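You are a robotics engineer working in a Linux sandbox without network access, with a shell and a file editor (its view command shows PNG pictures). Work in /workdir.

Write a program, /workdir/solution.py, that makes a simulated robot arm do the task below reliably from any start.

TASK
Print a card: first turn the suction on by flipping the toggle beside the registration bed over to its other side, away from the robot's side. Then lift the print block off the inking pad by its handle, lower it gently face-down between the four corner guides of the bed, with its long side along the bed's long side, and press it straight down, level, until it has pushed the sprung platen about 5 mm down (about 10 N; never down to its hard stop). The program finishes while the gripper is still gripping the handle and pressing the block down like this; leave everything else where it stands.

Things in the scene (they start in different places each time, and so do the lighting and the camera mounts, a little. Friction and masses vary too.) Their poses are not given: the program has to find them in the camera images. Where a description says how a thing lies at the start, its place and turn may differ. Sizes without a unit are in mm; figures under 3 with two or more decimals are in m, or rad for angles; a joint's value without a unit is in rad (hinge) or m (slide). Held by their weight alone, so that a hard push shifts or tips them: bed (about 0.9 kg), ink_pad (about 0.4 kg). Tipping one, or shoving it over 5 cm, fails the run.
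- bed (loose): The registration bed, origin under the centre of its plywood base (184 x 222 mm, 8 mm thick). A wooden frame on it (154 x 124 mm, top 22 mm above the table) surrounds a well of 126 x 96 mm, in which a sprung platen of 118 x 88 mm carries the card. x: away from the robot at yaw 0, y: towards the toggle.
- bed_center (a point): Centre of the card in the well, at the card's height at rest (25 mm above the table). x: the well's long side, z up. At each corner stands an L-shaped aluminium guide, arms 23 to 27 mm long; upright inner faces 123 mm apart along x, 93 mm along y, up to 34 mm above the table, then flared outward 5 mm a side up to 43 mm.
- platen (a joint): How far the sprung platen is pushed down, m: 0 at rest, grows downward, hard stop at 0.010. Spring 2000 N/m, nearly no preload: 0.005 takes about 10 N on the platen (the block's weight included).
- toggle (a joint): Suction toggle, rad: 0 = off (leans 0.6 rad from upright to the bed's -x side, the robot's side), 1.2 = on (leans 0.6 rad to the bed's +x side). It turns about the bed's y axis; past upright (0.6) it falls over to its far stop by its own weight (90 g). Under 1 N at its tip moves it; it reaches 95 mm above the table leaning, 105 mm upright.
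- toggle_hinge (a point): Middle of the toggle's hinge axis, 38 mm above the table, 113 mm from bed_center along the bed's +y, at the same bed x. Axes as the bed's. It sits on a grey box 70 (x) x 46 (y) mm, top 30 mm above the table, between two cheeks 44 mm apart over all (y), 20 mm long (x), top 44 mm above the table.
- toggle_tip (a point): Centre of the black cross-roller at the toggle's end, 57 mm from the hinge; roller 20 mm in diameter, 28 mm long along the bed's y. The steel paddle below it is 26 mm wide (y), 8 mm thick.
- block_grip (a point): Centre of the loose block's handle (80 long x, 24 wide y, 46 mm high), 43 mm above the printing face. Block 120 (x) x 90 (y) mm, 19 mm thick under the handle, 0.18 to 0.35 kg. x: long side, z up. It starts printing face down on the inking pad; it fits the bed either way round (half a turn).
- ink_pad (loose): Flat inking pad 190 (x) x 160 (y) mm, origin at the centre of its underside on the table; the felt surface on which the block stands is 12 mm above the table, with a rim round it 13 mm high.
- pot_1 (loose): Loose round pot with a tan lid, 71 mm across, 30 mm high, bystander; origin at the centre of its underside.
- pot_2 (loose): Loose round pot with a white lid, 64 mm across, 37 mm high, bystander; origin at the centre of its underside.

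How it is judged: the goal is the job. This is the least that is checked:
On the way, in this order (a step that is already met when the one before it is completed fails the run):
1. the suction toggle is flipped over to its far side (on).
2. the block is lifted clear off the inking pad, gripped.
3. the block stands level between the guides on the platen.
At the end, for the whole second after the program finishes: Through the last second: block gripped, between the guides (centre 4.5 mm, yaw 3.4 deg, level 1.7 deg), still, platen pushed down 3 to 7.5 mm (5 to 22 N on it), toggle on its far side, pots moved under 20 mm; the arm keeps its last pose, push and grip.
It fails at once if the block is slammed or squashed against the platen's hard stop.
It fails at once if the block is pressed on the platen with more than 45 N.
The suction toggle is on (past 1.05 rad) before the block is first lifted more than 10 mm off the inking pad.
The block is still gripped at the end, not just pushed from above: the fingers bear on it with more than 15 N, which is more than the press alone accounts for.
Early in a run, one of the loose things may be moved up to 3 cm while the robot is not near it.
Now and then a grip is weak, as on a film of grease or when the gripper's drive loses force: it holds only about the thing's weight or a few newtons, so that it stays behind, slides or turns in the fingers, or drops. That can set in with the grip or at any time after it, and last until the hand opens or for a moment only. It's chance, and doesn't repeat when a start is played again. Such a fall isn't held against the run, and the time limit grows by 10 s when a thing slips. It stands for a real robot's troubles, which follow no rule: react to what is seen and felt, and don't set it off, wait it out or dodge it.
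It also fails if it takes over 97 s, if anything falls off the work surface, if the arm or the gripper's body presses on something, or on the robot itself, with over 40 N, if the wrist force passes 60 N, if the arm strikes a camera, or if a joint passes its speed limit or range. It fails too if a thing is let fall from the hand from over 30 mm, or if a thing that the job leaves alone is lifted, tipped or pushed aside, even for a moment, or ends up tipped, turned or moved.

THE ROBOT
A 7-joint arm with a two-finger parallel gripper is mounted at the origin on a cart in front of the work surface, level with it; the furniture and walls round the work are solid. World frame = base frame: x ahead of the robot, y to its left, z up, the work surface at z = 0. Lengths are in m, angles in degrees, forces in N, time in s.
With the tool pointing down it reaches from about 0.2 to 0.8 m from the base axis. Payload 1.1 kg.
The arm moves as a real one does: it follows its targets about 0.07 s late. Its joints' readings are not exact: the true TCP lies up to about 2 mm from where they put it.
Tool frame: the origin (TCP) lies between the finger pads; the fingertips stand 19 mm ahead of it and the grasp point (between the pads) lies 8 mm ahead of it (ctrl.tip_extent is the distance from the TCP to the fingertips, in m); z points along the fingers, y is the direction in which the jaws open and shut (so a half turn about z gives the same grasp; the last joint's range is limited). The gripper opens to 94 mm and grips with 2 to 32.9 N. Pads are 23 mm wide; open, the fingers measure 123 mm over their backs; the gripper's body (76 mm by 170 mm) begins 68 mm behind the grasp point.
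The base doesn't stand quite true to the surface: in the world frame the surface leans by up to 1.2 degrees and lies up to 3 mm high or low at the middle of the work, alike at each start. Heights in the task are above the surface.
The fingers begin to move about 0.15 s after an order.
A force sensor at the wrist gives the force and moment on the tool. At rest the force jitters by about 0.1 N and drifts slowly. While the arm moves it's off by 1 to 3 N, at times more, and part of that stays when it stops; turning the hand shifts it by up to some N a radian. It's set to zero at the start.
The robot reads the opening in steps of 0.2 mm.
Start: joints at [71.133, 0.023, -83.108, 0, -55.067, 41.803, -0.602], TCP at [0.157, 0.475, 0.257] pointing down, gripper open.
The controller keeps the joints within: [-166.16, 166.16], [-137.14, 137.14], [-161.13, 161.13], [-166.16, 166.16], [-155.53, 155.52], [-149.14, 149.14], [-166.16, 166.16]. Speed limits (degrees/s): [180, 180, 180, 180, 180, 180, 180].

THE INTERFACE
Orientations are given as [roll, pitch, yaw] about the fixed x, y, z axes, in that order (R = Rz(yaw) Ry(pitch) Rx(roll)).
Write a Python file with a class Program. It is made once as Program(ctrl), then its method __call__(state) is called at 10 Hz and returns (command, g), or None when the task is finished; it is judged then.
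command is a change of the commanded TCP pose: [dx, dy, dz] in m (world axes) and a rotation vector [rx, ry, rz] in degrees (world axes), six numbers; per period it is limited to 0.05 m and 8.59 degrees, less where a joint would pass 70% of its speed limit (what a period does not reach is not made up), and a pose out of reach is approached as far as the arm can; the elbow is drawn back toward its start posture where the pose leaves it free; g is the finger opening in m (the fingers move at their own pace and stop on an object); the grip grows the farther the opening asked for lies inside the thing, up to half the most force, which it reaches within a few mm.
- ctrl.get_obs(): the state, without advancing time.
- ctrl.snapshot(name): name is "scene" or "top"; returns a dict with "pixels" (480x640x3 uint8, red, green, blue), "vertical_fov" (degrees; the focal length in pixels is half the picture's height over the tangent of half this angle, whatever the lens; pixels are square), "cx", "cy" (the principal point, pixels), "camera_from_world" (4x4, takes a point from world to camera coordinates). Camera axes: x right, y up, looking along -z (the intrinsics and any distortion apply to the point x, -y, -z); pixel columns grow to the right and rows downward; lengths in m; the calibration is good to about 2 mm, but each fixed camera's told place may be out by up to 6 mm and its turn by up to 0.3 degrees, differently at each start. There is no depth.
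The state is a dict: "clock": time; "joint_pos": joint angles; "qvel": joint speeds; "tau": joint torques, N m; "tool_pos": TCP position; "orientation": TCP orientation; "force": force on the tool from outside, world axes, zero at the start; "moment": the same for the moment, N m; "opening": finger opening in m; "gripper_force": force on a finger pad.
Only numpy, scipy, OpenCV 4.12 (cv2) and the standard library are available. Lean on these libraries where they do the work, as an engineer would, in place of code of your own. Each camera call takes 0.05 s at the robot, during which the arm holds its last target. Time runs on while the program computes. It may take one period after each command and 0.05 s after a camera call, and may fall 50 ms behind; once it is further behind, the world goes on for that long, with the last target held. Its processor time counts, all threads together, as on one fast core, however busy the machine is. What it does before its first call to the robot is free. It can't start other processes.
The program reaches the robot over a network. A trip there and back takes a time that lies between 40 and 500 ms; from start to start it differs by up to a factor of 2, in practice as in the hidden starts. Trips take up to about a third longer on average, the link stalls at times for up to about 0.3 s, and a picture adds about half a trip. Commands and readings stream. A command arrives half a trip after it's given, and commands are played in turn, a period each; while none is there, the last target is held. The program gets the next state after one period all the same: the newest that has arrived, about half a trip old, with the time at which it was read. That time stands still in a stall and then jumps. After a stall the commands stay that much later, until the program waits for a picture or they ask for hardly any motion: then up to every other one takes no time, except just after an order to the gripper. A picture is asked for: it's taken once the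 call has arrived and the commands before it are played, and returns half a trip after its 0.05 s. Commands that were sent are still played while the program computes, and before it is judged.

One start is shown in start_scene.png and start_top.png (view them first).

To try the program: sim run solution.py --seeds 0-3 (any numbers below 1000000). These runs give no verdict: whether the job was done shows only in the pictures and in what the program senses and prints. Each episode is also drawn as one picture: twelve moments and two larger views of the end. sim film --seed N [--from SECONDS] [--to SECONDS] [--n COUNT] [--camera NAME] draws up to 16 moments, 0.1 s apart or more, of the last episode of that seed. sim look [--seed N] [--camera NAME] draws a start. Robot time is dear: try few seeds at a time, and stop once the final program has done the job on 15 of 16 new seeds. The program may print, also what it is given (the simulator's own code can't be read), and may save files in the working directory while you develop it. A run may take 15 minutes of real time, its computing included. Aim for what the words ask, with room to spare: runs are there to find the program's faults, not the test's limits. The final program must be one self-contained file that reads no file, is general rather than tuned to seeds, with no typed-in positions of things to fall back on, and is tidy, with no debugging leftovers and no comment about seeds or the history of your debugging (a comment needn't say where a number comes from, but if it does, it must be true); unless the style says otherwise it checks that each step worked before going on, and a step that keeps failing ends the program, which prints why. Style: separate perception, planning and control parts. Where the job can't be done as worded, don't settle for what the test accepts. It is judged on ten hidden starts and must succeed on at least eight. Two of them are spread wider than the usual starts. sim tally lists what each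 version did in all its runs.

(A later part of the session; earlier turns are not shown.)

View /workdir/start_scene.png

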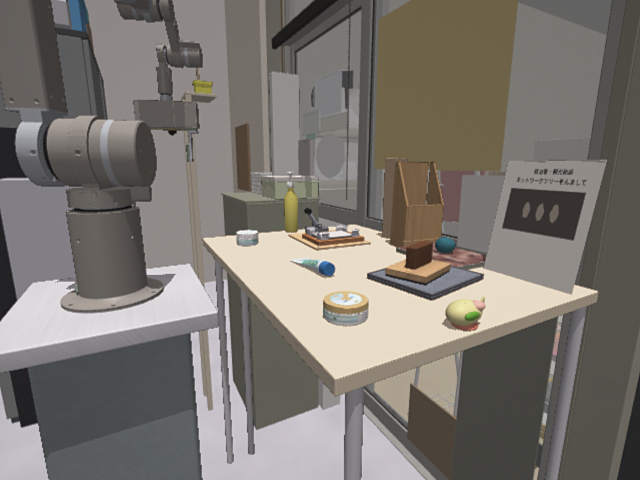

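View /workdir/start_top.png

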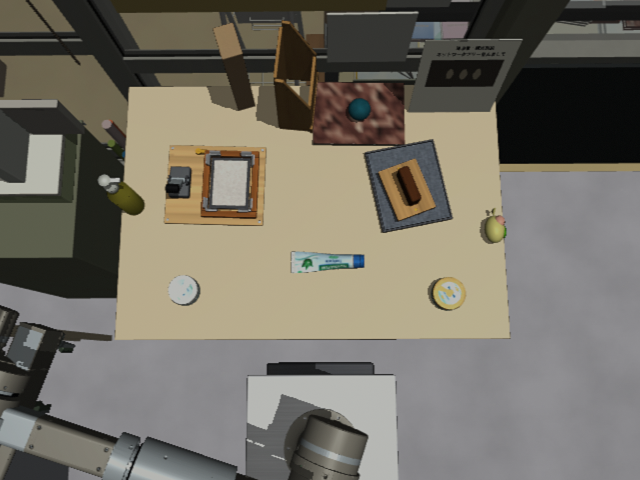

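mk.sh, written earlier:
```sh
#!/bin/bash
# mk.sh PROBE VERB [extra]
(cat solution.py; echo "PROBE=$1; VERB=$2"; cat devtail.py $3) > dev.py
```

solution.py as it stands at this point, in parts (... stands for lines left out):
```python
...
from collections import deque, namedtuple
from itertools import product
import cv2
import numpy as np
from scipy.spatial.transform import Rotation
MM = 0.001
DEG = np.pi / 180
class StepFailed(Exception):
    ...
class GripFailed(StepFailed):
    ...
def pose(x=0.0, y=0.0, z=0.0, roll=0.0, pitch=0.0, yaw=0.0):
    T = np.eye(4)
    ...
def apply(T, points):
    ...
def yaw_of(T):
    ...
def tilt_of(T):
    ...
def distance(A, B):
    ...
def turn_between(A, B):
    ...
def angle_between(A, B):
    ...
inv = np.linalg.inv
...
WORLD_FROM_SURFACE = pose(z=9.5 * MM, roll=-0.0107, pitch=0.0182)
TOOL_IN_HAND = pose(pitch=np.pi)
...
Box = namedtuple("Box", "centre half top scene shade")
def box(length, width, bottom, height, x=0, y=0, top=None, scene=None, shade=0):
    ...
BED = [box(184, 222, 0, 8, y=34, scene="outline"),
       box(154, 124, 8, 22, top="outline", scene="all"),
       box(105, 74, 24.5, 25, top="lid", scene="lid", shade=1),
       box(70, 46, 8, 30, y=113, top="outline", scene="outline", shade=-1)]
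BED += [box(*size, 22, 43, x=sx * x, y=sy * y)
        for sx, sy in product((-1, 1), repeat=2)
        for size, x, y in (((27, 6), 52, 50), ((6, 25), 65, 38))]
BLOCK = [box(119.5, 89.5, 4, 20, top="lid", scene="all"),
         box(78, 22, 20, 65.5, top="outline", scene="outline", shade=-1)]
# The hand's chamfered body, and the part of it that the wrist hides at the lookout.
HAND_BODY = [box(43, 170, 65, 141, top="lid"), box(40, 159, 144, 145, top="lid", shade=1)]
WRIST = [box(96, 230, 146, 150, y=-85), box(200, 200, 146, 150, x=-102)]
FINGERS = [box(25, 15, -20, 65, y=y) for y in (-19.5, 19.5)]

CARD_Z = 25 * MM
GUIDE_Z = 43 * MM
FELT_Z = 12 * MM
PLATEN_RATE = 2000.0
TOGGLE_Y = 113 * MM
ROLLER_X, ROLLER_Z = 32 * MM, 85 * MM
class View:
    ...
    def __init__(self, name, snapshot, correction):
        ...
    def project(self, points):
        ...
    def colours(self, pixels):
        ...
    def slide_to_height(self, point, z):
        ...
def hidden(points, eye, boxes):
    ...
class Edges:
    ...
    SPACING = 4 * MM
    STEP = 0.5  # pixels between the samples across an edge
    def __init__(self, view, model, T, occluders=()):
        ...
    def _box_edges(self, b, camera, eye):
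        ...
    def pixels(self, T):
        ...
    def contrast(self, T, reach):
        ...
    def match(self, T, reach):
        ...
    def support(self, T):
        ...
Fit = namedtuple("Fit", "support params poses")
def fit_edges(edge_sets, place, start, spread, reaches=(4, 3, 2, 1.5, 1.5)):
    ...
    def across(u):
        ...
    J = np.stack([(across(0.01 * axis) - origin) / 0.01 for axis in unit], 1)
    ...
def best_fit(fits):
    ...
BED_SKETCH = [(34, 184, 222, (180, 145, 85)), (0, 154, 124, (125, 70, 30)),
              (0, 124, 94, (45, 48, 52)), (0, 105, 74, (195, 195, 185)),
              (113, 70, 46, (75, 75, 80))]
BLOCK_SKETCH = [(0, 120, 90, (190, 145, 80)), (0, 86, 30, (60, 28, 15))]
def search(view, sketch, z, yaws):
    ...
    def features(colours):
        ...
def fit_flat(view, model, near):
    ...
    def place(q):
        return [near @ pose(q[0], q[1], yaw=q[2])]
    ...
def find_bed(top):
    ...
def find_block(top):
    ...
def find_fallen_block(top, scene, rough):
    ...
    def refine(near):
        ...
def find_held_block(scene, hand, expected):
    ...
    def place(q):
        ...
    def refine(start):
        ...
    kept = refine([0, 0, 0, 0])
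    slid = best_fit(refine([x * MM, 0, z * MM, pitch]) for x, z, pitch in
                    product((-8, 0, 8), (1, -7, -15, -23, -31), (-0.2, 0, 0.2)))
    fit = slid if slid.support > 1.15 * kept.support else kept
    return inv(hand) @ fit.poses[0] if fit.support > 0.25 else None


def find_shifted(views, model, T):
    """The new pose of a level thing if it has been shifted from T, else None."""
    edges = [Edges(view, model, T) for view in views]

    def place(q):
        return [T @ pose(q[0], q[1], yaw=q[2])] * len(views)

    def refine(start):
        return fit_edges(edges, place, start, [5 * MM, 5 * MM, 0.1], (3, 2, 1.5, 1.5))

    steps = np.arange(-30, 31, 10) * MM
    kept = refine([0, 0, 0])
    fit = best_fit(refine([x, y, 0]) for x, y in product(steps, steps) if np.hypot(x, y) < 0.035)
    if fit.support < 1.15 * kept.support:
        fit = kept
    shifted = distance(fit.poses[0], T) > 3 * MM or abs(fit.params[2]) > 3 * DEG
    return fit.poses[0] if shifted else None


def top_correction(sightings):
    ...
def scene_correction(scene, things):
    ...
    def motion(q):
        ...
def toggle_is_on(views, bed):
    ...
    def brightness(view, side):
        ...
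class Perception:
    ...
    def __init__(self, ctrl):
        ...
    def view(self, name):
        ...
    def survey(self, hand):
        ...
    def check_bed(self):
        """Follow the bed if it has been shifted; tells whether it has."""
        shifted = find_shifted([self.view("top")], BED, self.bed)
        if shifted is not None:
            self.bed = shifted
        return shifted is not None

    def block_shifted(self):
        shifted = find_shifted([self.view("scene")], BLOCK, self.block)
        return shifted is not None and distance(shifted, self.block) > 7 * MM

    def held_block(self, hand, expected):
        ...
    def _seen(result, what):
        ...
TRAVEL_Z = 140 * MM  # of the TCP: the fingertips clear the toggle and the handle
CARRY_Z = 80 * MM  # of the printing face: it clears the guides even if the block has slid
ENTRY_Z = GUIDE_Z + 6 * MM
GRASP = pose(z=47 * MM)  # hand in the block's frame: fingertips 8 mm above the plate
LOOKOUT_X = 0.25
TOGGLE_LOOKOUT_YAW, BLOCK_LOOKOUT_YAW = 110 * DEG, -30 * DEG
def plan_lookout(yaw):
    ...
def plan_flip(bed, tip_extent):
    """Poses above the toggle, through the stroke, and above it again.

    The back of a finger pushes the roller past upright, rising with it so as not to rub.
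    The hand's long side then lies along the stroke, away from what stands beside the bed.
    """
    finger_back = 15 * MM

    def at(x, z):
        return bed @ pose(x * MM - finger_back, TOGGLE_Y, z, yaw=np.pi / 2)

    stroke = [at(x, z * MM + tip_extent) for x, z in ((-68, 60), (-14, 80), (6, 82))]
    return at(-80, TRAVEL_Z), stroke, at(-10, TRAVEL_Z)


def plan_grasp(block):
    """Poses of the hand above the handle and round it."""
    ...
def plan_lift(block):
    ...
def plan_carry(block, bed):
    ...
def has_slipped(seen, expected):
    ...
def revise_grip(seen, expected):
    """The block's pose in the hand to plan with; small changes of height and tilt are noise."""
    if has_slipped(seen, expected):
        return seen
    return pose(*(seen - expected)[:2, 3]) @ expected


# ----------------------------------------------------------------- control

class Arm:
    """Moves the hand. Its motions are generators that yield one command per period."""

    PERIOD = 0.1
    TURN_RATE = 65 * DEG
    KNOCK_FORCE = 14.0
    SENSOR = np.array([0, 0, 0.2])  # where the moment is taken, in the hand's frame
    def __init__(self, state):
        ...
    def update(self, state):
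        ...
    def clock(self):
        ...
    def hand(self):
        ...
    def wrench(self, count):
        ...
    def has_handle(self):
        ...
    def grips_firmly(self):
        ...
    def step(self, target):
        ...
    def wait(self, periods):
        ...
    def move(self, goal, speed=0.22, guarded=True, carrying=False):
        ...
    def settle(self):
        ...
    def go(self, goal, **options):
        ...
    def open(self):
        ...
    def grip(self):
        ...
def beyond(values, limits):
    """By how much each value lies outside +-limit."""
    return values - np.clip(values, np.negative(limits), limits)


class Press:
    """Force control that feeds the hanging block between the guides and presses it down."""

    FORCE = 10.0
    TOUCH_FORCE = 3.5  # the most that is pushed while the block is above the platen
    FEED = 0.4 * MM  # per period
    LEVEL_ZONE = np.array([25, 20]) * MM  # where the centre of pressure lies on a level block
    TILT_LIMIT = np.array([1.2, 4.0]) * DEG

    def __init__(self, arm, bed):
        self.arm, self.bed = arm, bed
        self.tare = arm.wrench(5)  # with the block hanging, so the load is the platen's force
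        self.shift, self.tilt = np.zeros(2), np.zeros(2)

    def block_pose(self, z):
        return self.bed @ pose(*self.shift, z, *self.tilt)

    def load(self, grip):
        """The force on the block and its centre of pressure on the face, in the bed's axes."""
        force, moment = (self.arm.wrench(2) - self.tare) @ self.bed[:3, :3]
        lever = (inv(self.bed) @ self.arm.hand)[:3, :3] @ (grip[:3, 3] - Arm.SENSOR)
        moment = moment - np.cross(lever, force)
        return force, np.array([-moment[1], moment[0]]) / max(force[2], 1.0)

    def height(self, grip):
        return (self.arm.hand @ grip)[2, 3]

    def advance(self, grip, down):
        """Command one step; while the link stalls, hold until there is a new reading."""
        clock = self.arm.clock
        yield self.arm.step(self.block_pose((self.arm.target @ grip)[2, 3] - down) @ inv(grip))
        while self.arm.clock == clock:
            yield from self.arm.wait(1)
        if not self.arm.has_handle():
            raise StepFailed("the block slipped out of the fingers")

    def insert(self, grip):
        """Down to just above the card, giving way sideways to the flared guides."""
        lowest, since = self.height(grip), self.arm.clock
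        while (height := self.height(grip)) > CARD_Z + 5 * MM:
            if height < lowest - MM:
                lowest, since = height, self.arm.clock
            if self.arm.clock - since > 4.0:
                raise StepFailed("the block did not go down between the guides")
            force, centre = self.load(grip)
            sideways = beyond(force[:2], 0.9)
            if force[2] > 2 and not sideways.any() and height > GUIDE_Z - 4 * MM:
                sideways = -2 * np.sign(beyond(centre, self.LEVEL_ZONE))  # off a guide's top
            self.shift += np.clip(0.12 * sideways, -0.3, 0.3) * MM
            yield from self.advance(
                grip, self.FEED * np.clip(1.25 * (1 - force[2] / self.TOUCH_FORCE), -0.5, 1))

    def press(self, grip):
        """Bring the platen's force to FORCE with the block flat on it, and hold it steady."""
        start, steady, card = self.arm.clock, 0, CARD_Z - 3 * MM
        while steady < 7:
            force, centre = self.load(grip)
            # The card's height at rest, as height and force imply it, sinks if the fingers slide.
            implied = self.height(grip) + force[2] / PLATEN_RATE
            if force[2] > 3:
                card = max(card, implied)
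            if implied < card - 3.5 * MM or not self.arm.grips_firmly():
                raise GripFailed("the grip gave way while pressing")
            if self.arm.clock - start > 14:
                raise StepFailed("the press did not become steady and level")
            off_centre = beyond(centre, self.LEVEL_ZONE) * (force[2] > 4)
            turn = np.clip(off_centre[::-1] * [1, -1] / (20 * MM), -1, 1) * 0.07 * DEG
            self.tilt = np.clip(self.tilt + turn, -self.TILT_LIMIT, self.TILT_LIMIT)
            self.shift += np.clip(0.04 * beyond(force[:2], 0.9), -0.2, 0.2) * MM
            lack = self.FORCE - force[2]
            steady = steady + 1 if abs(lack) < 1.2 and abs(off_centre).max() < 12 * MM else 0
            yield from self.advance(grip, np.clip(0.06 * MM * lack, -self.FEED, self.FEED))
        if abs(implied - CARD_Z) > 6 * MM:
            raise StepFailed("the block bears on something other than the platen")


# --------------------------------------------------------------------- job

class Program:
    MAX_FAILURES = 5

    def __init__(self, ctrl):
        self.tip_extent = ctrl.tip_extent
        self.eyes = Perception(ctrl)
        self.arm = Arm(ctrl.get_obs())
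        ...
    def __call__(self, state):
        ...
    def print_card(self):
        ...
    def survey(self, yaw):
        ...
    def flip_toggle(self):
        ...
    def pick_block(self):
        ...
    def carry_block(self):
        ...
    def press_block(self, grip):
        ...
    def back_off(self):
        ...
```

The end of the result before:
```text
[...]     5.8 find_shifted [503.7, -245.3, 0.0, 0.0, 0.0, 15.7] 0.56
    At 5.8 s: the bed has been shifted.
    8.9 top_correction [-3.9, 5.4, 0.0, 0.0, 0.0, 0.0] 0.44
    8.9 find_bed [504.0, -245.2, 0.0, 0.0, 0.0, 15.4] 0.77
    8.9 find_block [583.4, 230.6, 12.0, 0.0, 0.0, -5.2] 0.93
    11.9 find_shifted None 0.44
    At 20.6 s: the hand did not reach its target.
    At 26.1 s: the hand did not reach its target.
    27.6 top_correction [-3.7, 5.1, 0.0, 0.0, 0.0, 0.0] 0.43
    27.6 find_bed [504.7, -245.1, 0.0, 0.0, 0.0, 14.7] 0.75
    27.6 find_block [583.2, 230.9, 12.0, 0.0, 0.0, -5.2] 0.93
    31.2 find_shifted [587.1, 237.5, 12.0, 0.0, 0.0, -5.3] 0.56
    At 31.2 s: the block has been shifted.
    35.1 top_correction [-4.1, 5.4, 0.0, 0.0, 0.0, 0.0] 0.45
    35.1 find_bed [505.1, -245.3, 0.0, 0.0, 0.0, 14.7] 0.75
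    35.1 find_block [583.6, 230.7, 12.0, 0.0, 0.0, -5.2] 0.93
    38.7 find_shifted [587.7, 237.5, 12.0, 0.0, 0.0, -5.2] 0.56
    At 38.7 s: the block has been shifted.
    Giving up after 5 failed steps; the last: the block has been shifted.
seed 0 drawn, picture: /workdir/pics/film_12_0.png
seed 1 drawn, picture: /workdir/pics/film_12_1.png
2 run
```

```bash
cd /workdir; cat > lg.py <<'E'
import sys,pickle
from solution import *
np.set_printoptions(precision=1,suppress=True,linewidth=200,threshold=99999)
def d6(T): return np.r_[T[:3,3]*1e3,Rotation.from_matrix(T[:3,:3]).as_euler('xyz',degrees=True)]
L=pickle.load(open(f'data/run_{sys.argv[1]}.pkl','rb'))
if len(sys.argv)>3:
    bed=[e[2] for e in L['ev'] if e[1]=='find_bed' and e[0]<float(sys.argv[2])][-1]
    for l in L['log']:
        if float(sys.argv[2])<l['clock']<float(sys.argv[3]): print('%.1f'%l['clock'],d6(inv(bed)@Arm(l).hand),d6(inv(bed)@l['target'])[:3],l['force'],round(l['opening']*1e3,1),round(l['gripper_force'],1))
else: print(np.array(L['press'])[::int(sys.argv[2])])
E
python3 lg.py 0 14.8 18.5; python3 lg.py 0 3
```

```bash
cd /workdir; p=$(sim film --seed 1 --from 13.5 --to 16.8 --n 12 --camera scene | grep -o '/workdir.*png'); cp $p pics/m.png
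```

View /workdir/pics/m.png

```text
14.8 [-91.  117.4 119.9  -0.3  -0.3  90.3] [-83. 113.  79.] [-1.1  0.3 -0.7] 1.0 0.0
14.9 [-90.1 116.6 106.3  -0.1  -0.2  90.3] [-82.3 113.   79.3] [-0.4 -0.1 -0.6] 1.0 0.0
15.0 [-87.8 115.4  95.5  -0.   -0.1  90.2] [-80.4 113.   80. ] [-0.7 -0.4 -0.8] 1.0 0.0
15.1 [-85.3 114.3  85.6   0.   -0.1  90.1] [-77.4 113.   81.1] [-1.7  0.4 -0.4] 1.0 0.0
15.2 [-84.  113.6  80.7   0.1  -0.   90.1] [-73.5 113.   82.5] [-0.1  0.2 -0.2] 1.0 0.0
15.3 [-83.1 113.3  79.3   0.   -0.   90. ] [-69.  113.   84.2] [-0.2  0.1 -0.4] 1.0 0.0
15.4 [-82.5 112.6  79.    0.1  -0.   90. ] [-64. 113.  86.] [0.2 0.1 0.1] 1.0 0.0
15.5 [-81.1 111.4  77.9   0.2   0.1  90. ] [-58.7 113.   88. ] [-0.8 -0.3 -0.6] 1.0 0.0
15.6 [-77.3 111.8  79.8   0.2   0.1  90. ] [-53.3 113.   90. ] [ 0.4 -0.1 -0.1] 1.0 0.0
15.7 [-72.2 112.8  82.7   0.1  -0.1  90. ] [-48. 113.  92.] [1.  0.4 0.3] 1.0 0.0
15.8 [-67.5 113.2  85.    0.   -0.1  90. ] [-43.  113.   93.8] [-0.1  0.3 -0.2] 1.0 0.0
15.9 [-62.2 113.4  87.2   0.   -0.1  90. ] [-38.5 113.   95.5] [ 0.2  0.7 -1. ] 1.0 0.0
16.0 [-56.9 113.4  89.3   0.   -0.1  90. ] [-34.6 113.   96.9] [-1.5  0.3  1.8] 1.0 1.1
16.1 [-52.7 113.6  91.7   0.1  -0.1  90. ] [-31.6 113.   98. ] [-3.6  1.5  4.6] 1.0 2.1
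16.2 [-46.  114.1  94.2   0.   -0.2  90. ] [-29.7 113.   98.7] [-1.2  0.2  0.7] 1.0 0.5
16.3 [-40.8 113.9  95.2   0.   -0.2  90. ] [-29. 113.  99.] [-0.6  0.3  0.5] 1.0 0.3
16.4 [-38.  113.7  96.1   0.   -0.2  90. ] [-27.5 113.   99.1] [-1.4 -0.3  0.5] 1.0 0.2
16.5 [-33.3 113.6  97.9   0.1  -0.2  90. ] [-23.8 113.   99.5] [-0.4  0.4  0.1] 1.0 0.1
16.6 [-30.7 113.7  98.9   0.1  -0.2  90. ] [-19. 113. 100.] [-0.2  0.4 -0.4] 1.0 0.0
16.7 [-29.5 113.7  99.5   0.   -0.2  90. ] [-14.2 113.  100.5] [-0.3  0.7 -0.5] 1.0 0.0
16.8 [-28.8 113.7  99.8   0.1  -0.2  90. ] [-10.5 113.  100.9] [-0.3  0.5 -0.4] 1.0 0.0
16.9 [-26.8 113.8 100.2   0.1  -0.2  90. ] [ -9. 113. 101.] [ 0.1 -0.5 -0.4] 1.0 0.1
17.0 [-22.6 114.  100.7   0.1  -0.2  90. ] [ -9.9 113.  103.2] [-0.7  0.1  1.1] 1.0 0.0
17.1 [-17.1 113.6 101.1  -0.   -0.1  90. ] [-12.2 113.  108.7] [-0.3  0.4  1. ] 1.0 0.0
17.2 [-12.5 113.5 101.3  -0.   -0.1  90. ] [-15.3 113.  116.3] [ 0.1 -0.3 -0.2] 1.0 0.0
17.3 [ -9.6 113.4 101.5  -0.   -0.1  90. ] [-18.7 113.  124.7] [-0.4  0.1 -0.4] 1.0 0.0
17.4 [ -8.8 113.3 102.    0.   -0.1  90. ] [-21.8 113.  132.3] [-0.2 -0.1 -0.3] 1.0 0.0
17.5 [ -9.4 112.8 102.1   0.1   0.   90. ] [-24.1 113.  137.8] [-0.3 -0.1 -2. ] 1.0 0.0
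17.6 [-11.4 111.  106.9   0.2   0.1  89.8] [-25. 113. 140.] [-0.2  1.1 -1.6] 1.0 0.0
17.7 [-13.4 110.  117.    0.1   0.   89.6] [-26.6 110.3 140. ] [-0.8  0.4 -0.4] 1.0 0.0
17.8 [-17.  111.1 127.5  -0.   -0.1  89.7] [-31.1 102.5 140. ] [0.2 0.7 0.3] 1.0 0.0
17.9 [-20.4 112.1 135.   -0.1  -0.1  89.8] [-38.3  90.4 140. ] [-0.   0.9  0.4] 1.0 0.0
18.0 [-23.2 112.9 140.   -0.1  -0.2  89.9] [-47.7  74.4 140. ] [-0.4  0.1  0.1] 1.0 0.0
18.1 [-24.3 113.1 142.3  -0.1  -0.2  89.7] [-59.   55.1 140. ] [-0.2  0.3 -0.6] 1.0 0.0
18.2 [-26.1 111.4 144.7  -0.3  -0.3  88.5] [-71.9  33.1 140. ] [-0.1 -0.7 -0.1] 1.0 0.0
18.3 [-33.7 104.4 144.1  -0.2  -0.3  86. ] [-85.9   9.1 140. ] [0.8 0.7 1.1] 1.0 0.0
18.4 [-43.6  91.3 144.1  -0.2  -0.3  81.8] [-100.9  -16.3  140. ] [-0.9  0.7  0.6] 1.0 0.0
[[  36.    49.1   -0.1   -0.     0.1   19.     3.4    0.     0.     0.     0.    -2.7    0.5   16.4]
 [  36.8   49.1    0.     0.1    0.2   -7.5  -28.6    0.     0.     0.     0.    -2.5    0.6   16.4]
 [  37.1   49.1    0.1    0.1    0.2  -44.4  -23.6    0.     0.     0.     0.    -2.3    0.8   16.4]
 [  37.4   48.2    0.1   -0.2    0.2  -21.5   54.2    0.     0.     0.     0.    -2.3    0.8   16.4]
 [  37.7   47.8    0.1   -0.5    0.2  -16.6  105.4    0.     0.     0.     0.    -2.     1.    16.4]
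 [  38.    45.4   -0.2   -0.2    0.1   30.9   36.3    0.     0.     0.     0.    -2.3    0.8   16.4]
 [  38.3   44.1   -0.1   -0.2    0.2   17.    32.9    0.     0.     0.     0.    -2.3    0.8   16.4]
 [  38.6   42.9   -0.    -0.2    0.1    4.9   37.8    0.     0.     0.     0.    -2.3    0.8   16.4]
 [  38.9   41.6    0.     0.1   -0.    -6.2  -11.5    0.     0.     0.     0.    -2.3    0.8   16.4]
 [  39.2   40.4   -0.6    0.4    0.   132.4  -90.2    0.     0.     0.     0.    -2.1    0.5   16.4]
 [  39.5   39.2   -0.4    0.2    0.1   79.7  -42.     0.     0.     0.     0.    -2.1    0.5   16.4]
 [  39.8   38.1   -0.3    0.2    0.4   51.3  -44.6    0.     0.     0.     0.    -2.1    0.5   16.4]
 [  40.1   36.9   -0.4    0.3    0.    81.3  -72.1    0.     0.     0.     0.    -2.1    0.5   16.4]
 [  40.4   35.7   -0.3    0.2    0.1   57.9  -57.3    0.     0.     0.     0.    -2.1    0.5   16.4]
 [  40.7   34.5   -0.3    0.4    0.2   66.3  -86.4    0.     0.     0.     0.    -2.1    0.5   16.4]
 [  41.    33.3   -0.5    0.4    0.3   87.5  -73.8    0.     0.     0.     0.    -2.1    0.5   16.4]
 [  41.3   32.    -0.3    0.3    0.2   49.5  -64.2    0.     0.     0.     0.    -2.2    0.5   16.4]
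 [  41.6   30.9   -0.3    0.4   -0.1   68.2  -78.1    0.     0.     0.     0.    -2.1    0.5   16.4]
 [  48.9   29.6    0.4    2.9    0.8  -19.8 -139.     0.     0.1    0.     0.    -1.8   -0.3   16.4]
 [  49.2   29.6    0.5    3.     0.8  -10.  -167.2    0.     0.3    0.     0.    -1.8   -0.3   16.4]
 [  49.5   29.5    0.3    2.5    1.2   13.2  -96.5    0.     0.5    0.     0.    -1.9   -0.4   16.4]
 [  51.8   24.9    0.     0.2    2.   -12.2  -29.     0.     0.7    0.     0.    -1.9    1.5   16.4]
 [  52.1   24.9   -0.1    0.1    2.     0.4  -29.3    0.     0.7    0.     0.    -1.9    1.5   16.4]
 [  52.4   24.8   -0.9   -0.5    2.3   18.3   -1.9   -0.     0.7    0.     0.    -1.9    1.5   16.4]
 [  52.7   23.7   -2.1   -1.3    4.    27.7    4.2   -0.1    0.7    0.    -0.    -1.9    1.5   16.4]
 [  53.    22.2   -2.2   -1.8    7.     6.9    5.3   -0.2    0.6    0.    -0.    -1.9    1.5   16.5]
 [  53.3   21.5   -2.2   -1.8    8.8    1.1   -2.5   -0.4    0.5    0.    -0.    -1.9    1.5   16.5]
 [  53.6   21.2   -2.4   -1.8    9.5    2.7   -6.    -0.6    0.4    0.    -0.    -1.9    1.5   16.5]
 [  53.9   21.    -2.2   -1.8   10.     0.3   -5.4   -0.8    0.3    0.    -0.    -1.9    1.5   16.5]]
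```

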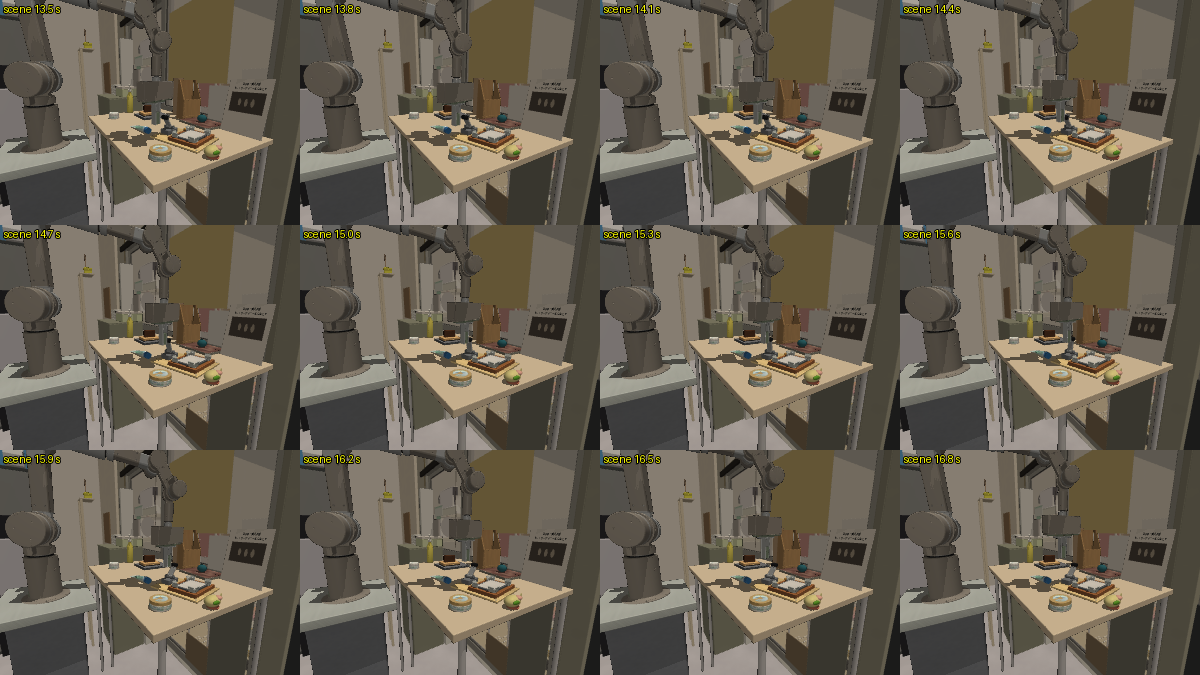

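```bash
cd /workdir; python3 lg.py 0 49.3 50.3; python3 lg.py 0 25.5 28.6
cat > t3.py <<'E'
import sys,pickle
from solution import *
import solution
np.set_printoptions(precision=1,suppress=True,linewidth=200)
def d6(T): return np.r_[T[:3,3]*1e3,Rotation.from_matrix(T[:3,:3]).as_euler('xyz',degrees=True)] if T is not None else None
def ov(v,model,T,occ=(),S=4,W=100,H=90):
    e=Edges(v,model,T,occ); px=e.pixels(T); o=np.round(px.mean(0)-[W/2,H/2]).astype(int)
    im=cv2.resize(v.image[o[1]:o[1]+H,o[0]:o[0]+W,::-1],None,fx=S,fy=S,interpolation=cv2.INTER_CUBIC).clip(0,255).astype(np.uint8)
    for p in (px-o+.5)*S-.5: cv2.circle(im,tuple(np.round(p).astype(int)),1,(0,255,0),-1)
    return im
def sheet(ims,n,f='pics/m.png'):
    ims=ims+[0*ims[0]]*(-len(ims)%n); cv2.imwrite(f,np.vstack([np.hstack(ims[i:i+n]) for i in range(0,len(ims),n)]))
if __name__=='__main__':
  ims=[]
  for s in sys.argv[1:]:
    L=pickle.load(open(f'data/run_{s}.pkl','rb'))
    P=[p for p in L['pics'] if p['name']=='top' and p['target'][0,3]<.27]
    for p in (P[0],P[-1]):
        v=View('top',p['snap'],pose()); C=top_correction([(v,p['hand'])]); print(s,d6(p['hand']),d6(C))
        ims.append(ov(v,HAND_BODY,C@p['hand'],[(WRIST,C@pose(*p['hand'][:3,3]))],7,64,64))
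  sheet(ims,4)
E
python3 t3.py 0 1
```

View /workdir/pics/m.png

```text
49.3 [-1.8 -0.2 76.6  0.1 -0.2 -0.1] [-2.2  0.5 73.4] [ 2.4  1.4 -1.4] 24.0 16.4
49.4 [-1.8 -0.3 76.6  0.1 -0.2 -0.2] [-2.2  0.6 73. ] [ 2.2  0.8 -1.4] 24.0 16.4
49.5 [-1.9 -0.4 76.5  0.1 -0.1 -0.2] [-2.2  0.7 72.6] [ 2.   1.1 -0.5] 24.0 16.4
49.6 [-2.  -0.4 75.9  0.1 -0.1 -0.2] [-2.2  0.8 72.2] [3.3 2.3 3.8] 24.0 16.4
49.7 [-2.1 -0.9 74.9 -0.  -0.  -0.3] [-2.2  0.9 71.8] [ 2.   0.7 -1.2] 24.0 16.4
49.8 [-2.6 -1.  73.6 -0.1  0.1 -0.2] [-2.2  0.9 71.8] [ 1.6  0.2 -1.6] 24.0 16.4
49.9 [-2.9 -0.8 73.1 -0.2  0.1 -0.1] [-2.2  0.9 71.8] [ 1.6 -0.7 -1.4] 24.0 16.4
50.0 [-3.1 -0.7 72.9 -0.2  0.1 -0.1] [-2.2  0.9 71.8] [ 1.5 -1.4 -1. ] 24.0 16.4
50.1 [-3.2 -0.6 72.7 -0.3  0.1 -0.1] [-2.2  0.9 71.8] [ 1.5 -1.9 -0.9] 24.0 16.4
50.2 [-3.2 -0.5 72.4 -0.3  0.1 -0. ] [-2.2  0.9 71.8] [ 0.5 -2.2 -0.6] 24.0 16.4
25.6 [ 124.2 -251.3   63.     0.    -0.1   32.4] [ 124.3 -251.7   59. ] [ 1.2 -1.1 -0.5] 60.0 0.0
25.7 [ 124.2 -251.5   60.2    0.    -0.1   32.3] [ 124.3 -251.7   59. ] [ 0.2 -0.4  0.1] 60.0 0.0
25.8 [ 124.3 -251.4   59.7    0.    -0.1   32.3] [ 124.3 -251.7   59. ] [ 0.7 -0.6  0.3] 60.0 0.0
25.9 [ 124.4 -251.4   59.7    0.    -0.1   32.3] [ 124.3 -251.7   59. ] [ 0.7 -0.5  0.3] 60.0 0.0
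26.0 [ 124.4 -251.4   59.6    0.    -0.1   32.3] [ 124.3 -251.7   59. ] [ 0.7 -0.6  0.4] 60.0 0.0
26.1 [ 124.4 -251.4   59.7   -0.    -0.1   32.3] [ 124.3 -251.7   59. ] [ 0.9 -0.7  0.6] 60.0 0.0
26.2 [ 124.5 -251.4   59.6   -0.    -0.1   32.3] [ 124.3 -251.7   59. ] [ 0.6 -0.6  0.3] 60.0 0.0
26.3 [ 124.5 -251.4   59.6   -0.    -0.1   32.3] [ 124.3 -251.7   59. ] [ 0.7 -0.8  0.3] 55.6 0.0
26.4 [ 124.6 -251.4   59.7   -0.    -0.1   32.3] [ 124.3 -251.7   59. ] [ 0.8 -0.8  0.3] 37.8 0.0
26.5 [ 124.6 -251.5   59.7   -0.    -0.1   32.3] [ 124.3 -251.7   59. ] [ 0.7 -0.9 -0.4] 24.0 16.4
26.6 [ 124.6 -251.5   59.7   -0.    -0.1   32.4] [ 124.3 -251.7   59. ] [0.8 0.  0.3] 24.0 16.4
26.7 [ 124.6 -251.5   59.7   -0.    -0.1   32.4] [ 124.3 -251.7   60.3] [0.8 0.1 0.2] 24.0 16.4
26.8 [ 124.6 -251.5   59.7   -0.    -0.1   32.4] [ 124.3 -251.7   64. ] [0.2 0.3 0.8] 24.0 16.4
26.9 [ 124.6 -251.5   59.7   -0.    -0.1   32.4] [ 124.3 -251.7   69.6] [0.1 0.3 0.7] 24.0 16.4
26.9 [ 124.6 -251.5   59.6   -0.    -0.1   32.4] [ 124.3 -251.7   76.6] [0.1 0.3 0.8] 24.0 16.4
26.9 [ 124.6 -251.5   59.6   -0.    -0.1   32.4] [ 124.3 -251.7   84.6] [0.1 0.3 0.8] 24.0 16.4
27.2 [ 124.5 -251.6   59.6   -0.    -0.1   32.4] [ 124.3 -251.7   93. ] [ 2.2 -0.7  1.3] 24.0 16.4
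27.3 [ 124.4 -251.6   59.6   -0.    -0.1   32.4] [ 124.3 -251.7  101.4] [ 2.5 -1.   1.7] 24.0 16.4
27.4 [ 123.1 -251.7   59.7    0.1    0.1   32.4] [ 124.3 -251.7  109.4] [ 1.5 -0.9 -0.7] 24.0 16.4
27.5 [ 120.3 -252.    61.4    0.3    0.6   32.3] [ 124.3 -251.7  116.4] [ 1.   0.  -1.9] 24.0 16.4
27.6 [ 121.  -252.    69.4    0.3    0.5   32.3] [ 124.3 -251.7  122. ] [ 0.8 -0.2 -1.9] 24.0 16.4
27.7 [ 122.9 -252.1   80.     0.1    0.2   32.3] [ 124.3 -251.7  125.7] [ 0.6 -0.1 -2.5] 24.0 16.4
27.8 [ 123.8 -252.1   89.4    0.     0.    32.3] [ 124.3 -251.7  127. ] [ 1.2 -0.3 -1.5] 24.0 16.4
27.9 [ 124.2 -252.2   98.8    0.    -0.    32.3] [ 124.3 -251.7  127. ] [ 1.8 -1.6 -2.3] 24.0 16.4
28.0 [ 124.4 -252.4  107.2   -0.    -0.1   32.3] [ 124.3 -251.7  127. ] [ 1.  -0.4 -2.3] 24.0 16.4
28.1 [ 124.5 -252.5  115.4   -0.    -0.1   32.3] [ 124.3 -251.7  127. ] [ 0.6 -0.4 -1.9] 24.0 16.4
28.2 [ 124.6 -252.6  120.5   -0.    -0.1   32.3] [ 124.3 -251.7  127. ] [ 0.3 -0.6 -2.5] 24.0 16.4
28.3 [ 124.7 -252.7  125.4   -0.    -0.1   32.2] [ 124.3 -251.7  127. ] [ 0.5 -0.4 -2. ] 24.0 16.4
28.4 [ 124.7 -252.7  127.7   -0.    -0.1   32.2] [ 124.3 -251.7  127. ] [ 0.5 -0.6 -1.6] 24.0 16.4
28.5 [ 124.5 -252.7  127.9   -0.    -0.1   32.2] [ 124.3 -251.7  127. ] [ 0.9 -0.8 -2.2] 24.0 16.4
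0 [250.1   0.8 141.3  -0.1  -0.1 110. ] [ 4.5 -1.2  0.   0.   0.   0. ]
0 [250.9   1.1 142.2   0.1  -0.3 -29.9] [1.9 0.3 0.  0.  0.  0. ]
1 [250.1   0.8 141.3  -0.1  -0.1 110. ] [-3.5  5.2  0.   0.   0.   0. ]
1 [250.6   1.1 140.4   0.1  -0.  -29.9] [-5.4  5.8  0.   0.   0.   0. ]
```

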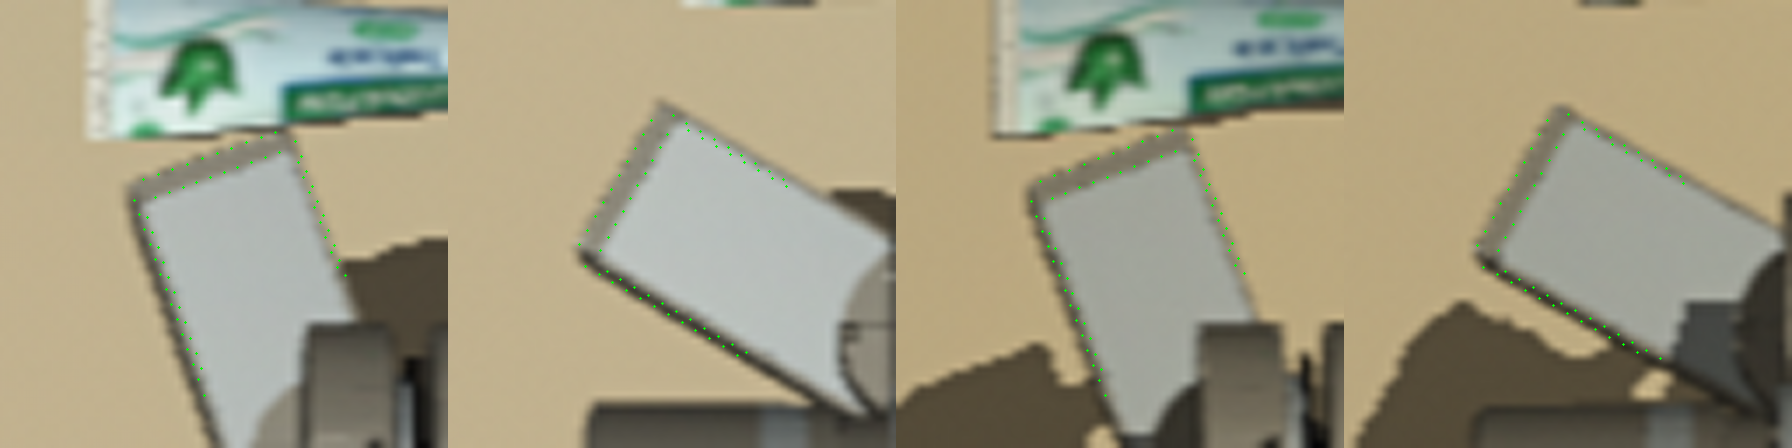

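```bash
cd /workdir; cat > ed.py <<'E'
def ed(*pairs):
    s=open('solution.py').read()
    for a,b in pairs:
        assert s.count(a)==1,(s.count(a),a)
        s=s.replace(a,b)
    open('solution.py','w').write(s)
E
python3 - <<'E'
from ed import ed
ed(('box(43, 170, 65, 141, top="lid"), box(40, 159, 144, 145,','box(43, 171, 65, 141, top="outline"), box(39, 159, 144, 145,'),
('TURN_RATE = 65','TURN_RATE = 52'),
('((-68, 60), (-14, 80), (6, 82))','((-62, 48), (-22, 82), (6, 85))'),
('return at(-80, TRAVEL_Z)','return at(-75, TRAVEL_Z)'),
('''    shifted = distance(fit.poses[0], T) > 3 * MM or abs(fit.params[2]) > 3 * DEG
    return fit.poses[0] if shifted else None''','''    moved = np.linalg.norm(edges.pixels(fit.poses[0]) - edges.pixels(T), axis=1).mean()
    return fit.poses[0] if moved > tolerance else None'''),
('''def find_shifted(views, model, T):
    """The new pose of a level thing if it has been shifted from T, else None."""
    edges = [Edges(view, model, T) for view in views]''','''def find_shifted(view, model, T, tolerance):
    """The new pose of a level thing if it lies over `tolerance` pixels from T, else None."""
    edges = Edges(view, model, T)'''),
('yaw=q[2])] * len(views)','yaw=q[2])]'),
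('return fit_edges(edges, place, start, [5 * MM, 5 * MM, 0.1]','return fit_edges([edges], place, start, [5 * MM, 5 * MM, 0.1]'),
('find_shifted([self.view("top")], BED, self.bed)','find_shifted(self.view("top"), BED, self.bed, 1.2)'),
('''        shifted = find_shifted([self.view("scene")], BLOCK, self.block)
        return shifted is not None and distance(shifted, self.block) > 7 * MM''','''        return find_shifted(self.view("scene"), BLOCK, self.block, 2.5) is not None'''),
('card = max(card, implied)','card = np.clip(implied, card, CARD_Z + MM)'),
('MAX_FAILURES = 5','MAX_FAILURES = 6'))
E
python3 t3.py 0 1; ./mk.sh 0 1; sim run dev.py --seeds 1,4,6,11
```

```text
0 [250.1   0.8 141.3  -0.1  -0.1 110. ] [ 3.8 -0.2  0.   0.   0.   0. ]
0 [250.9   1.1 142.2   0.1  -0.3 -29.9] [ 2.8 -0.6  0.   0.   0.   0. ]
1 [250.1   0.8 141.3  -0.1  -0.1 110. ] [-3.9  5.9  0.   0.   0.   0. ]
1 [250.6   1.1 140.4   0.1  -0.  -29.9] [-4.9  5.2  0.   0.   0.   0. ]
seed 1: ran (51.18 s, 2.19 s of it while the program computed)
  peaks (forces smoothed over 0.04 s; joint_speed as a share of its limit): {'wrist_N': 14.39, 'joint_speed': 0.48}
  printed:
    2.8 top_correction [-3.9, 5.9, 0.0, 0.0, 0.0, 0.0] 0.60
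    2.8 find_bed [480.9, -235.8, 0.0, 0.0, 0.0, 15.3] 0.79
    2.8 find_block [583.4, 230.1, 12.0, 0.0, 0.0, -5.2] 0.93
    5.9 find_shifted [504.1, -246.0, 0.0, 0.0, 0.0, 15.7] 0.52
    At 5.9 s: the bed has been shifted.
    9.2 top_correction [-4.2, 6.3, 0.0, 0.0, 0.0, 0.0] 0.57
    9.2 find_bed [504.4, -246.2, 0.0, 0.0, 0.0, 15.4] 0.78
    9.2 find_block [583.8, 229.7, 12.0, 0.0, 0.0, -5.2] 0.93
    12.2 find_shifted None 0.42
    19.8 top_correction [-4.6, 6.4, 0.0, 0.0, 0.0, 0.0] 0.63
    19.8 find_bed [504.7, -246.3, 0.0, 0.0, 0.0, 15.5] 0.77
    19.8 find_block [584.1, 229.6, 12.0, 0.0, 0.0, -5.2] 0.94
    23.4 find_shifted None 0.56
    28.4 find_held_block [0.5, -0.0, -47.7, -0.0, -0.4, -0.0] 0.56
    29.1 find_shifted None 0.77
    35.0 find_held_block [-0.6, 0.3, -48.6, -0.0, -0.5, -0.0] 0.54
    37.2 find_held_block [-0.9, 0.3, -48.5, -0.0, -0.1, -0.0] 0.58
    inserted 44.3 shift [0. 0.] maxF [0.5 0.8 0.7]
    end t,h,F,cop,shift,tilt,xy,grip [49.4, 20.6, -1.5, 1.4, 10.5, -19.3, -2.1, -2.8, -0.7, -0.2, -0.4, 1.3, -0.2, 16.4]
    Done: the suction is on and the block is pressed onto the card.
seed 4: ran (50.63 s, 2.19 s of it while the program computed)
  peaks (forces smoothed over 0.04 s; joint_speed as a share of its limit): {'wrist_N': 10.13, 'joint_speed': 0.45}
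  printed:
    2.9 top_correction [-5.4, 1.4, 0.0, 0.0, 0.0, 0.0] 0.49
    2.9 find_bed [574.1, 177.9, 0.0, 0.0, 0.0, -14.7] 0.82
    2.9 find_block [546.6, -170.0, 12.0, 0.0, 0.0, -5.9] 0.86
    6.5 find_shifted [591.9, 169.1, 0.0, 0.0, 0.0, -14.6] 0.80
    At 6.5 s: the bed has been shifted.
    10.4 top_correction [-5.3, 1.5, 0.0, 0.0, 0.0, 0.0] 0.47
    10.4 find_bed [591.8, 169.0, 0.0, 0.0, 0.0, -14.7] 0.81
    10.4 find_block [546.5, -170.1, 12.0, 0.0, 0.0, -5.9] 0.86
    14.0 find_shifted None 0.80
    20.9 top_correction [-5.7, 1.3, 0.0, 0.0, 0.0, 0.0] 0.50
    20.9 find_bed [592.2, 169.2, 0.0, 0.0, 0.0, -14.7] 0.81
    20.9 find_block [546.9, -169.9, 12.0, 0.0, 0.0, -5.9] 0.86
    24.3 find_shifted None 0.68
    29.2 find_held_block [0.1, -0.0, -47.5, 0.0, -0.1, -0.0] 0.63
    29.9 find_shifted None 0.81
    33.2 find_held_block [2.0, -0.1, -49.3, 0.0, -0.2, -0.0] 0.62
    35.4 find_held_block [2.8, -0.2, -49.8, -0.0, 0.0, 0.0] 0.70
    inserted 42.8 shift [0.  0.3] maxF [0.3 2.3 2.3]
    end t,h,F,cop,shift,tilt,xy,grip [48.8, 20.0, -0.7, 1.0, 11.2, -13.0, 23.5, -1.9, 2.7, -0.7, -0.1, -0.6, 2.4, 16.5]
    Done: the suction is on and the block is pressed onto the card.
seed 6: ran (51.73 s, 2.13 s of it while the program computed)
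  peaks (forces smoothed over 0.04 s; joint_speed as a share of its limit): {'wrist_N': 16.5, 'joint_speed': 0.48}
  printed:
    2.9 top_correction [4.6, 0.2, 0.0, 0.0, 0.0, 0.0] 0.27
    2.9 find_bed [551.1, -245.3, 0.0, 0.0, 0.0, 4.5] 0.71
    2.9 find_block [574.0, 164.1, 12.0, 0.0, 0.0, -4.4] 0.86
    6.0 find_shifted [572.7, -248.9, 0.0, 0.0, 0.0, 5.2] 0.32
    At 6.0 s: the bed has been shifted.
    9.4 top_correction [1.4, -0.3, 0.0, 0.0, 0.0, 0.0] 0.24
    9.4 find_bed [575.5, -247.8, 0.0, 0.0, 0.0, 4.6] 0.73
    9.4 find_block [577.1, 164.6, 12.0, 0.0, 0.0, -4.4] 0.86
    12.6 find_shifted None 0.21
    19.9 top_correction [-1.1, -0.7, 0.0, 0.0, 0.0, 0.0] 0.31
    19.9 find_bed [578.0, -247.4, 0.0, 0.0, 0.0, 4.7] 0.70
    19.9 find_block [579.7, 165.0, 12.0, 0.0, 0.0, -4.4] 0.86
    23.5 find_shifted None 0.57
    28.5 find_held_block [1.1, -0.1, -47.5, -0.0, -0.6, 0.0] 0.55
    29.2 find_shifted None 0.70
    34.3 find_held_block [1.6, -0.4, -49.2, 0.0, -0.8, -0.0] 0.48
    36.4 find_held_block [3.1, -0.9, -50.3, -0.0, -0.5, 0.0] 0.50
    inserted 43.5 shift [0. 0.] maxF [1.3 0.3 0.6]
    end t,h,F,cop,shift,tilt,xy,grip [50.0, 25.4, 1.6, 2.0, 10.0, 8.2, 16.8, 4.8, 5.2, -0.2, 1.0, -1.7, -0.8, 16.5]
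    Done: the suction is on and the block is pressed onto the card.
seed 11: ran (44.52 s, 2.2 s of it while the program computed)
  peaks (forces smoothed over 0.04 s; joint_speed as a share of its limit): {'wrist_N': 9.37, 'joint_speed': 0.45}
  printed:
    2.8 top_correction [-7.2, -1.1, 0.0, 0.0, 0.0, 0.0] 0.65
    2.8 find_bed [475.3, 174.7, 0.0, 0.0, 0.0, -16.2] 0.69
    2.8 find_block [516.2, -181.1, 12.0, 0.0, 0.0, -9.5] 0.92
    6.0 find_shifted [466.8, 199.9, 0.0, 0.0, 0.0, -16.2] 0.65
    At 6.0 s: the bed has been shifted.
    9.7 top_correction [-7.3, -1.2, 0.0, 0.0, 0.0, 0.0] 0.65
    9.7 find_bed [467.0, 199.9, 0.0, 0.0, 0.0, -16.3] 0.68
    9.7 find_block [516.4, -181.0, 12.0, 0.0, 0.0, -9.5] 0.91
    12.9 find_shifted None 0.67
    19.5 top_correction [-7.6, -1.4, 0.0, 0.0, 0.0, 0.0] 0.69
    19.5 find_bed [467.3, 200.2, 0.0, 0.0, 0.0, -16.4] 0.67
    19.5 find_block [516.7, -180.8, 12.0, 0.0, 0.0, -9.5] 0.92
    22.6 find_shifted None 0.57
    27.3 find_held_block [-0.6, 0.1, -49.2, 0.0, 0.8, -0.0] 0.57
    27.9 find_shifted None 0.67
    31.2 find_held_block [1.5, -0.1, -48.2, -0.0, 0.6, -0.0] 0.57
    33.2 find_held_block [1.4, -0.1, -48.6, 0.0, 1.5, -0.0] 0.60
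    inserted 39.9 shift [0. 0.] maxF [0.3 0.5 0.7]
    end t,h,F,cop,shift,tilt,xy,grip [42.8, 20.3, -0.9, -1.3, 10.9, -0.4, -11.3, -0.6, -0.0, 0.0, -0.2, -1.2, 0.3, 16.5]
    Done: the suction is on and the block is pressed onto the card.
seed 1 drawn, picture: /workdir/pics/film_16_1.png
seed 4 drawn, picture: /workdir/pics/film_16_4.png
seed 6 drawn, picture: /workdir/pics/film_16_6.png
seed 11 drawn, picture: /workdir/pics/film_16_11.png
4 run
```

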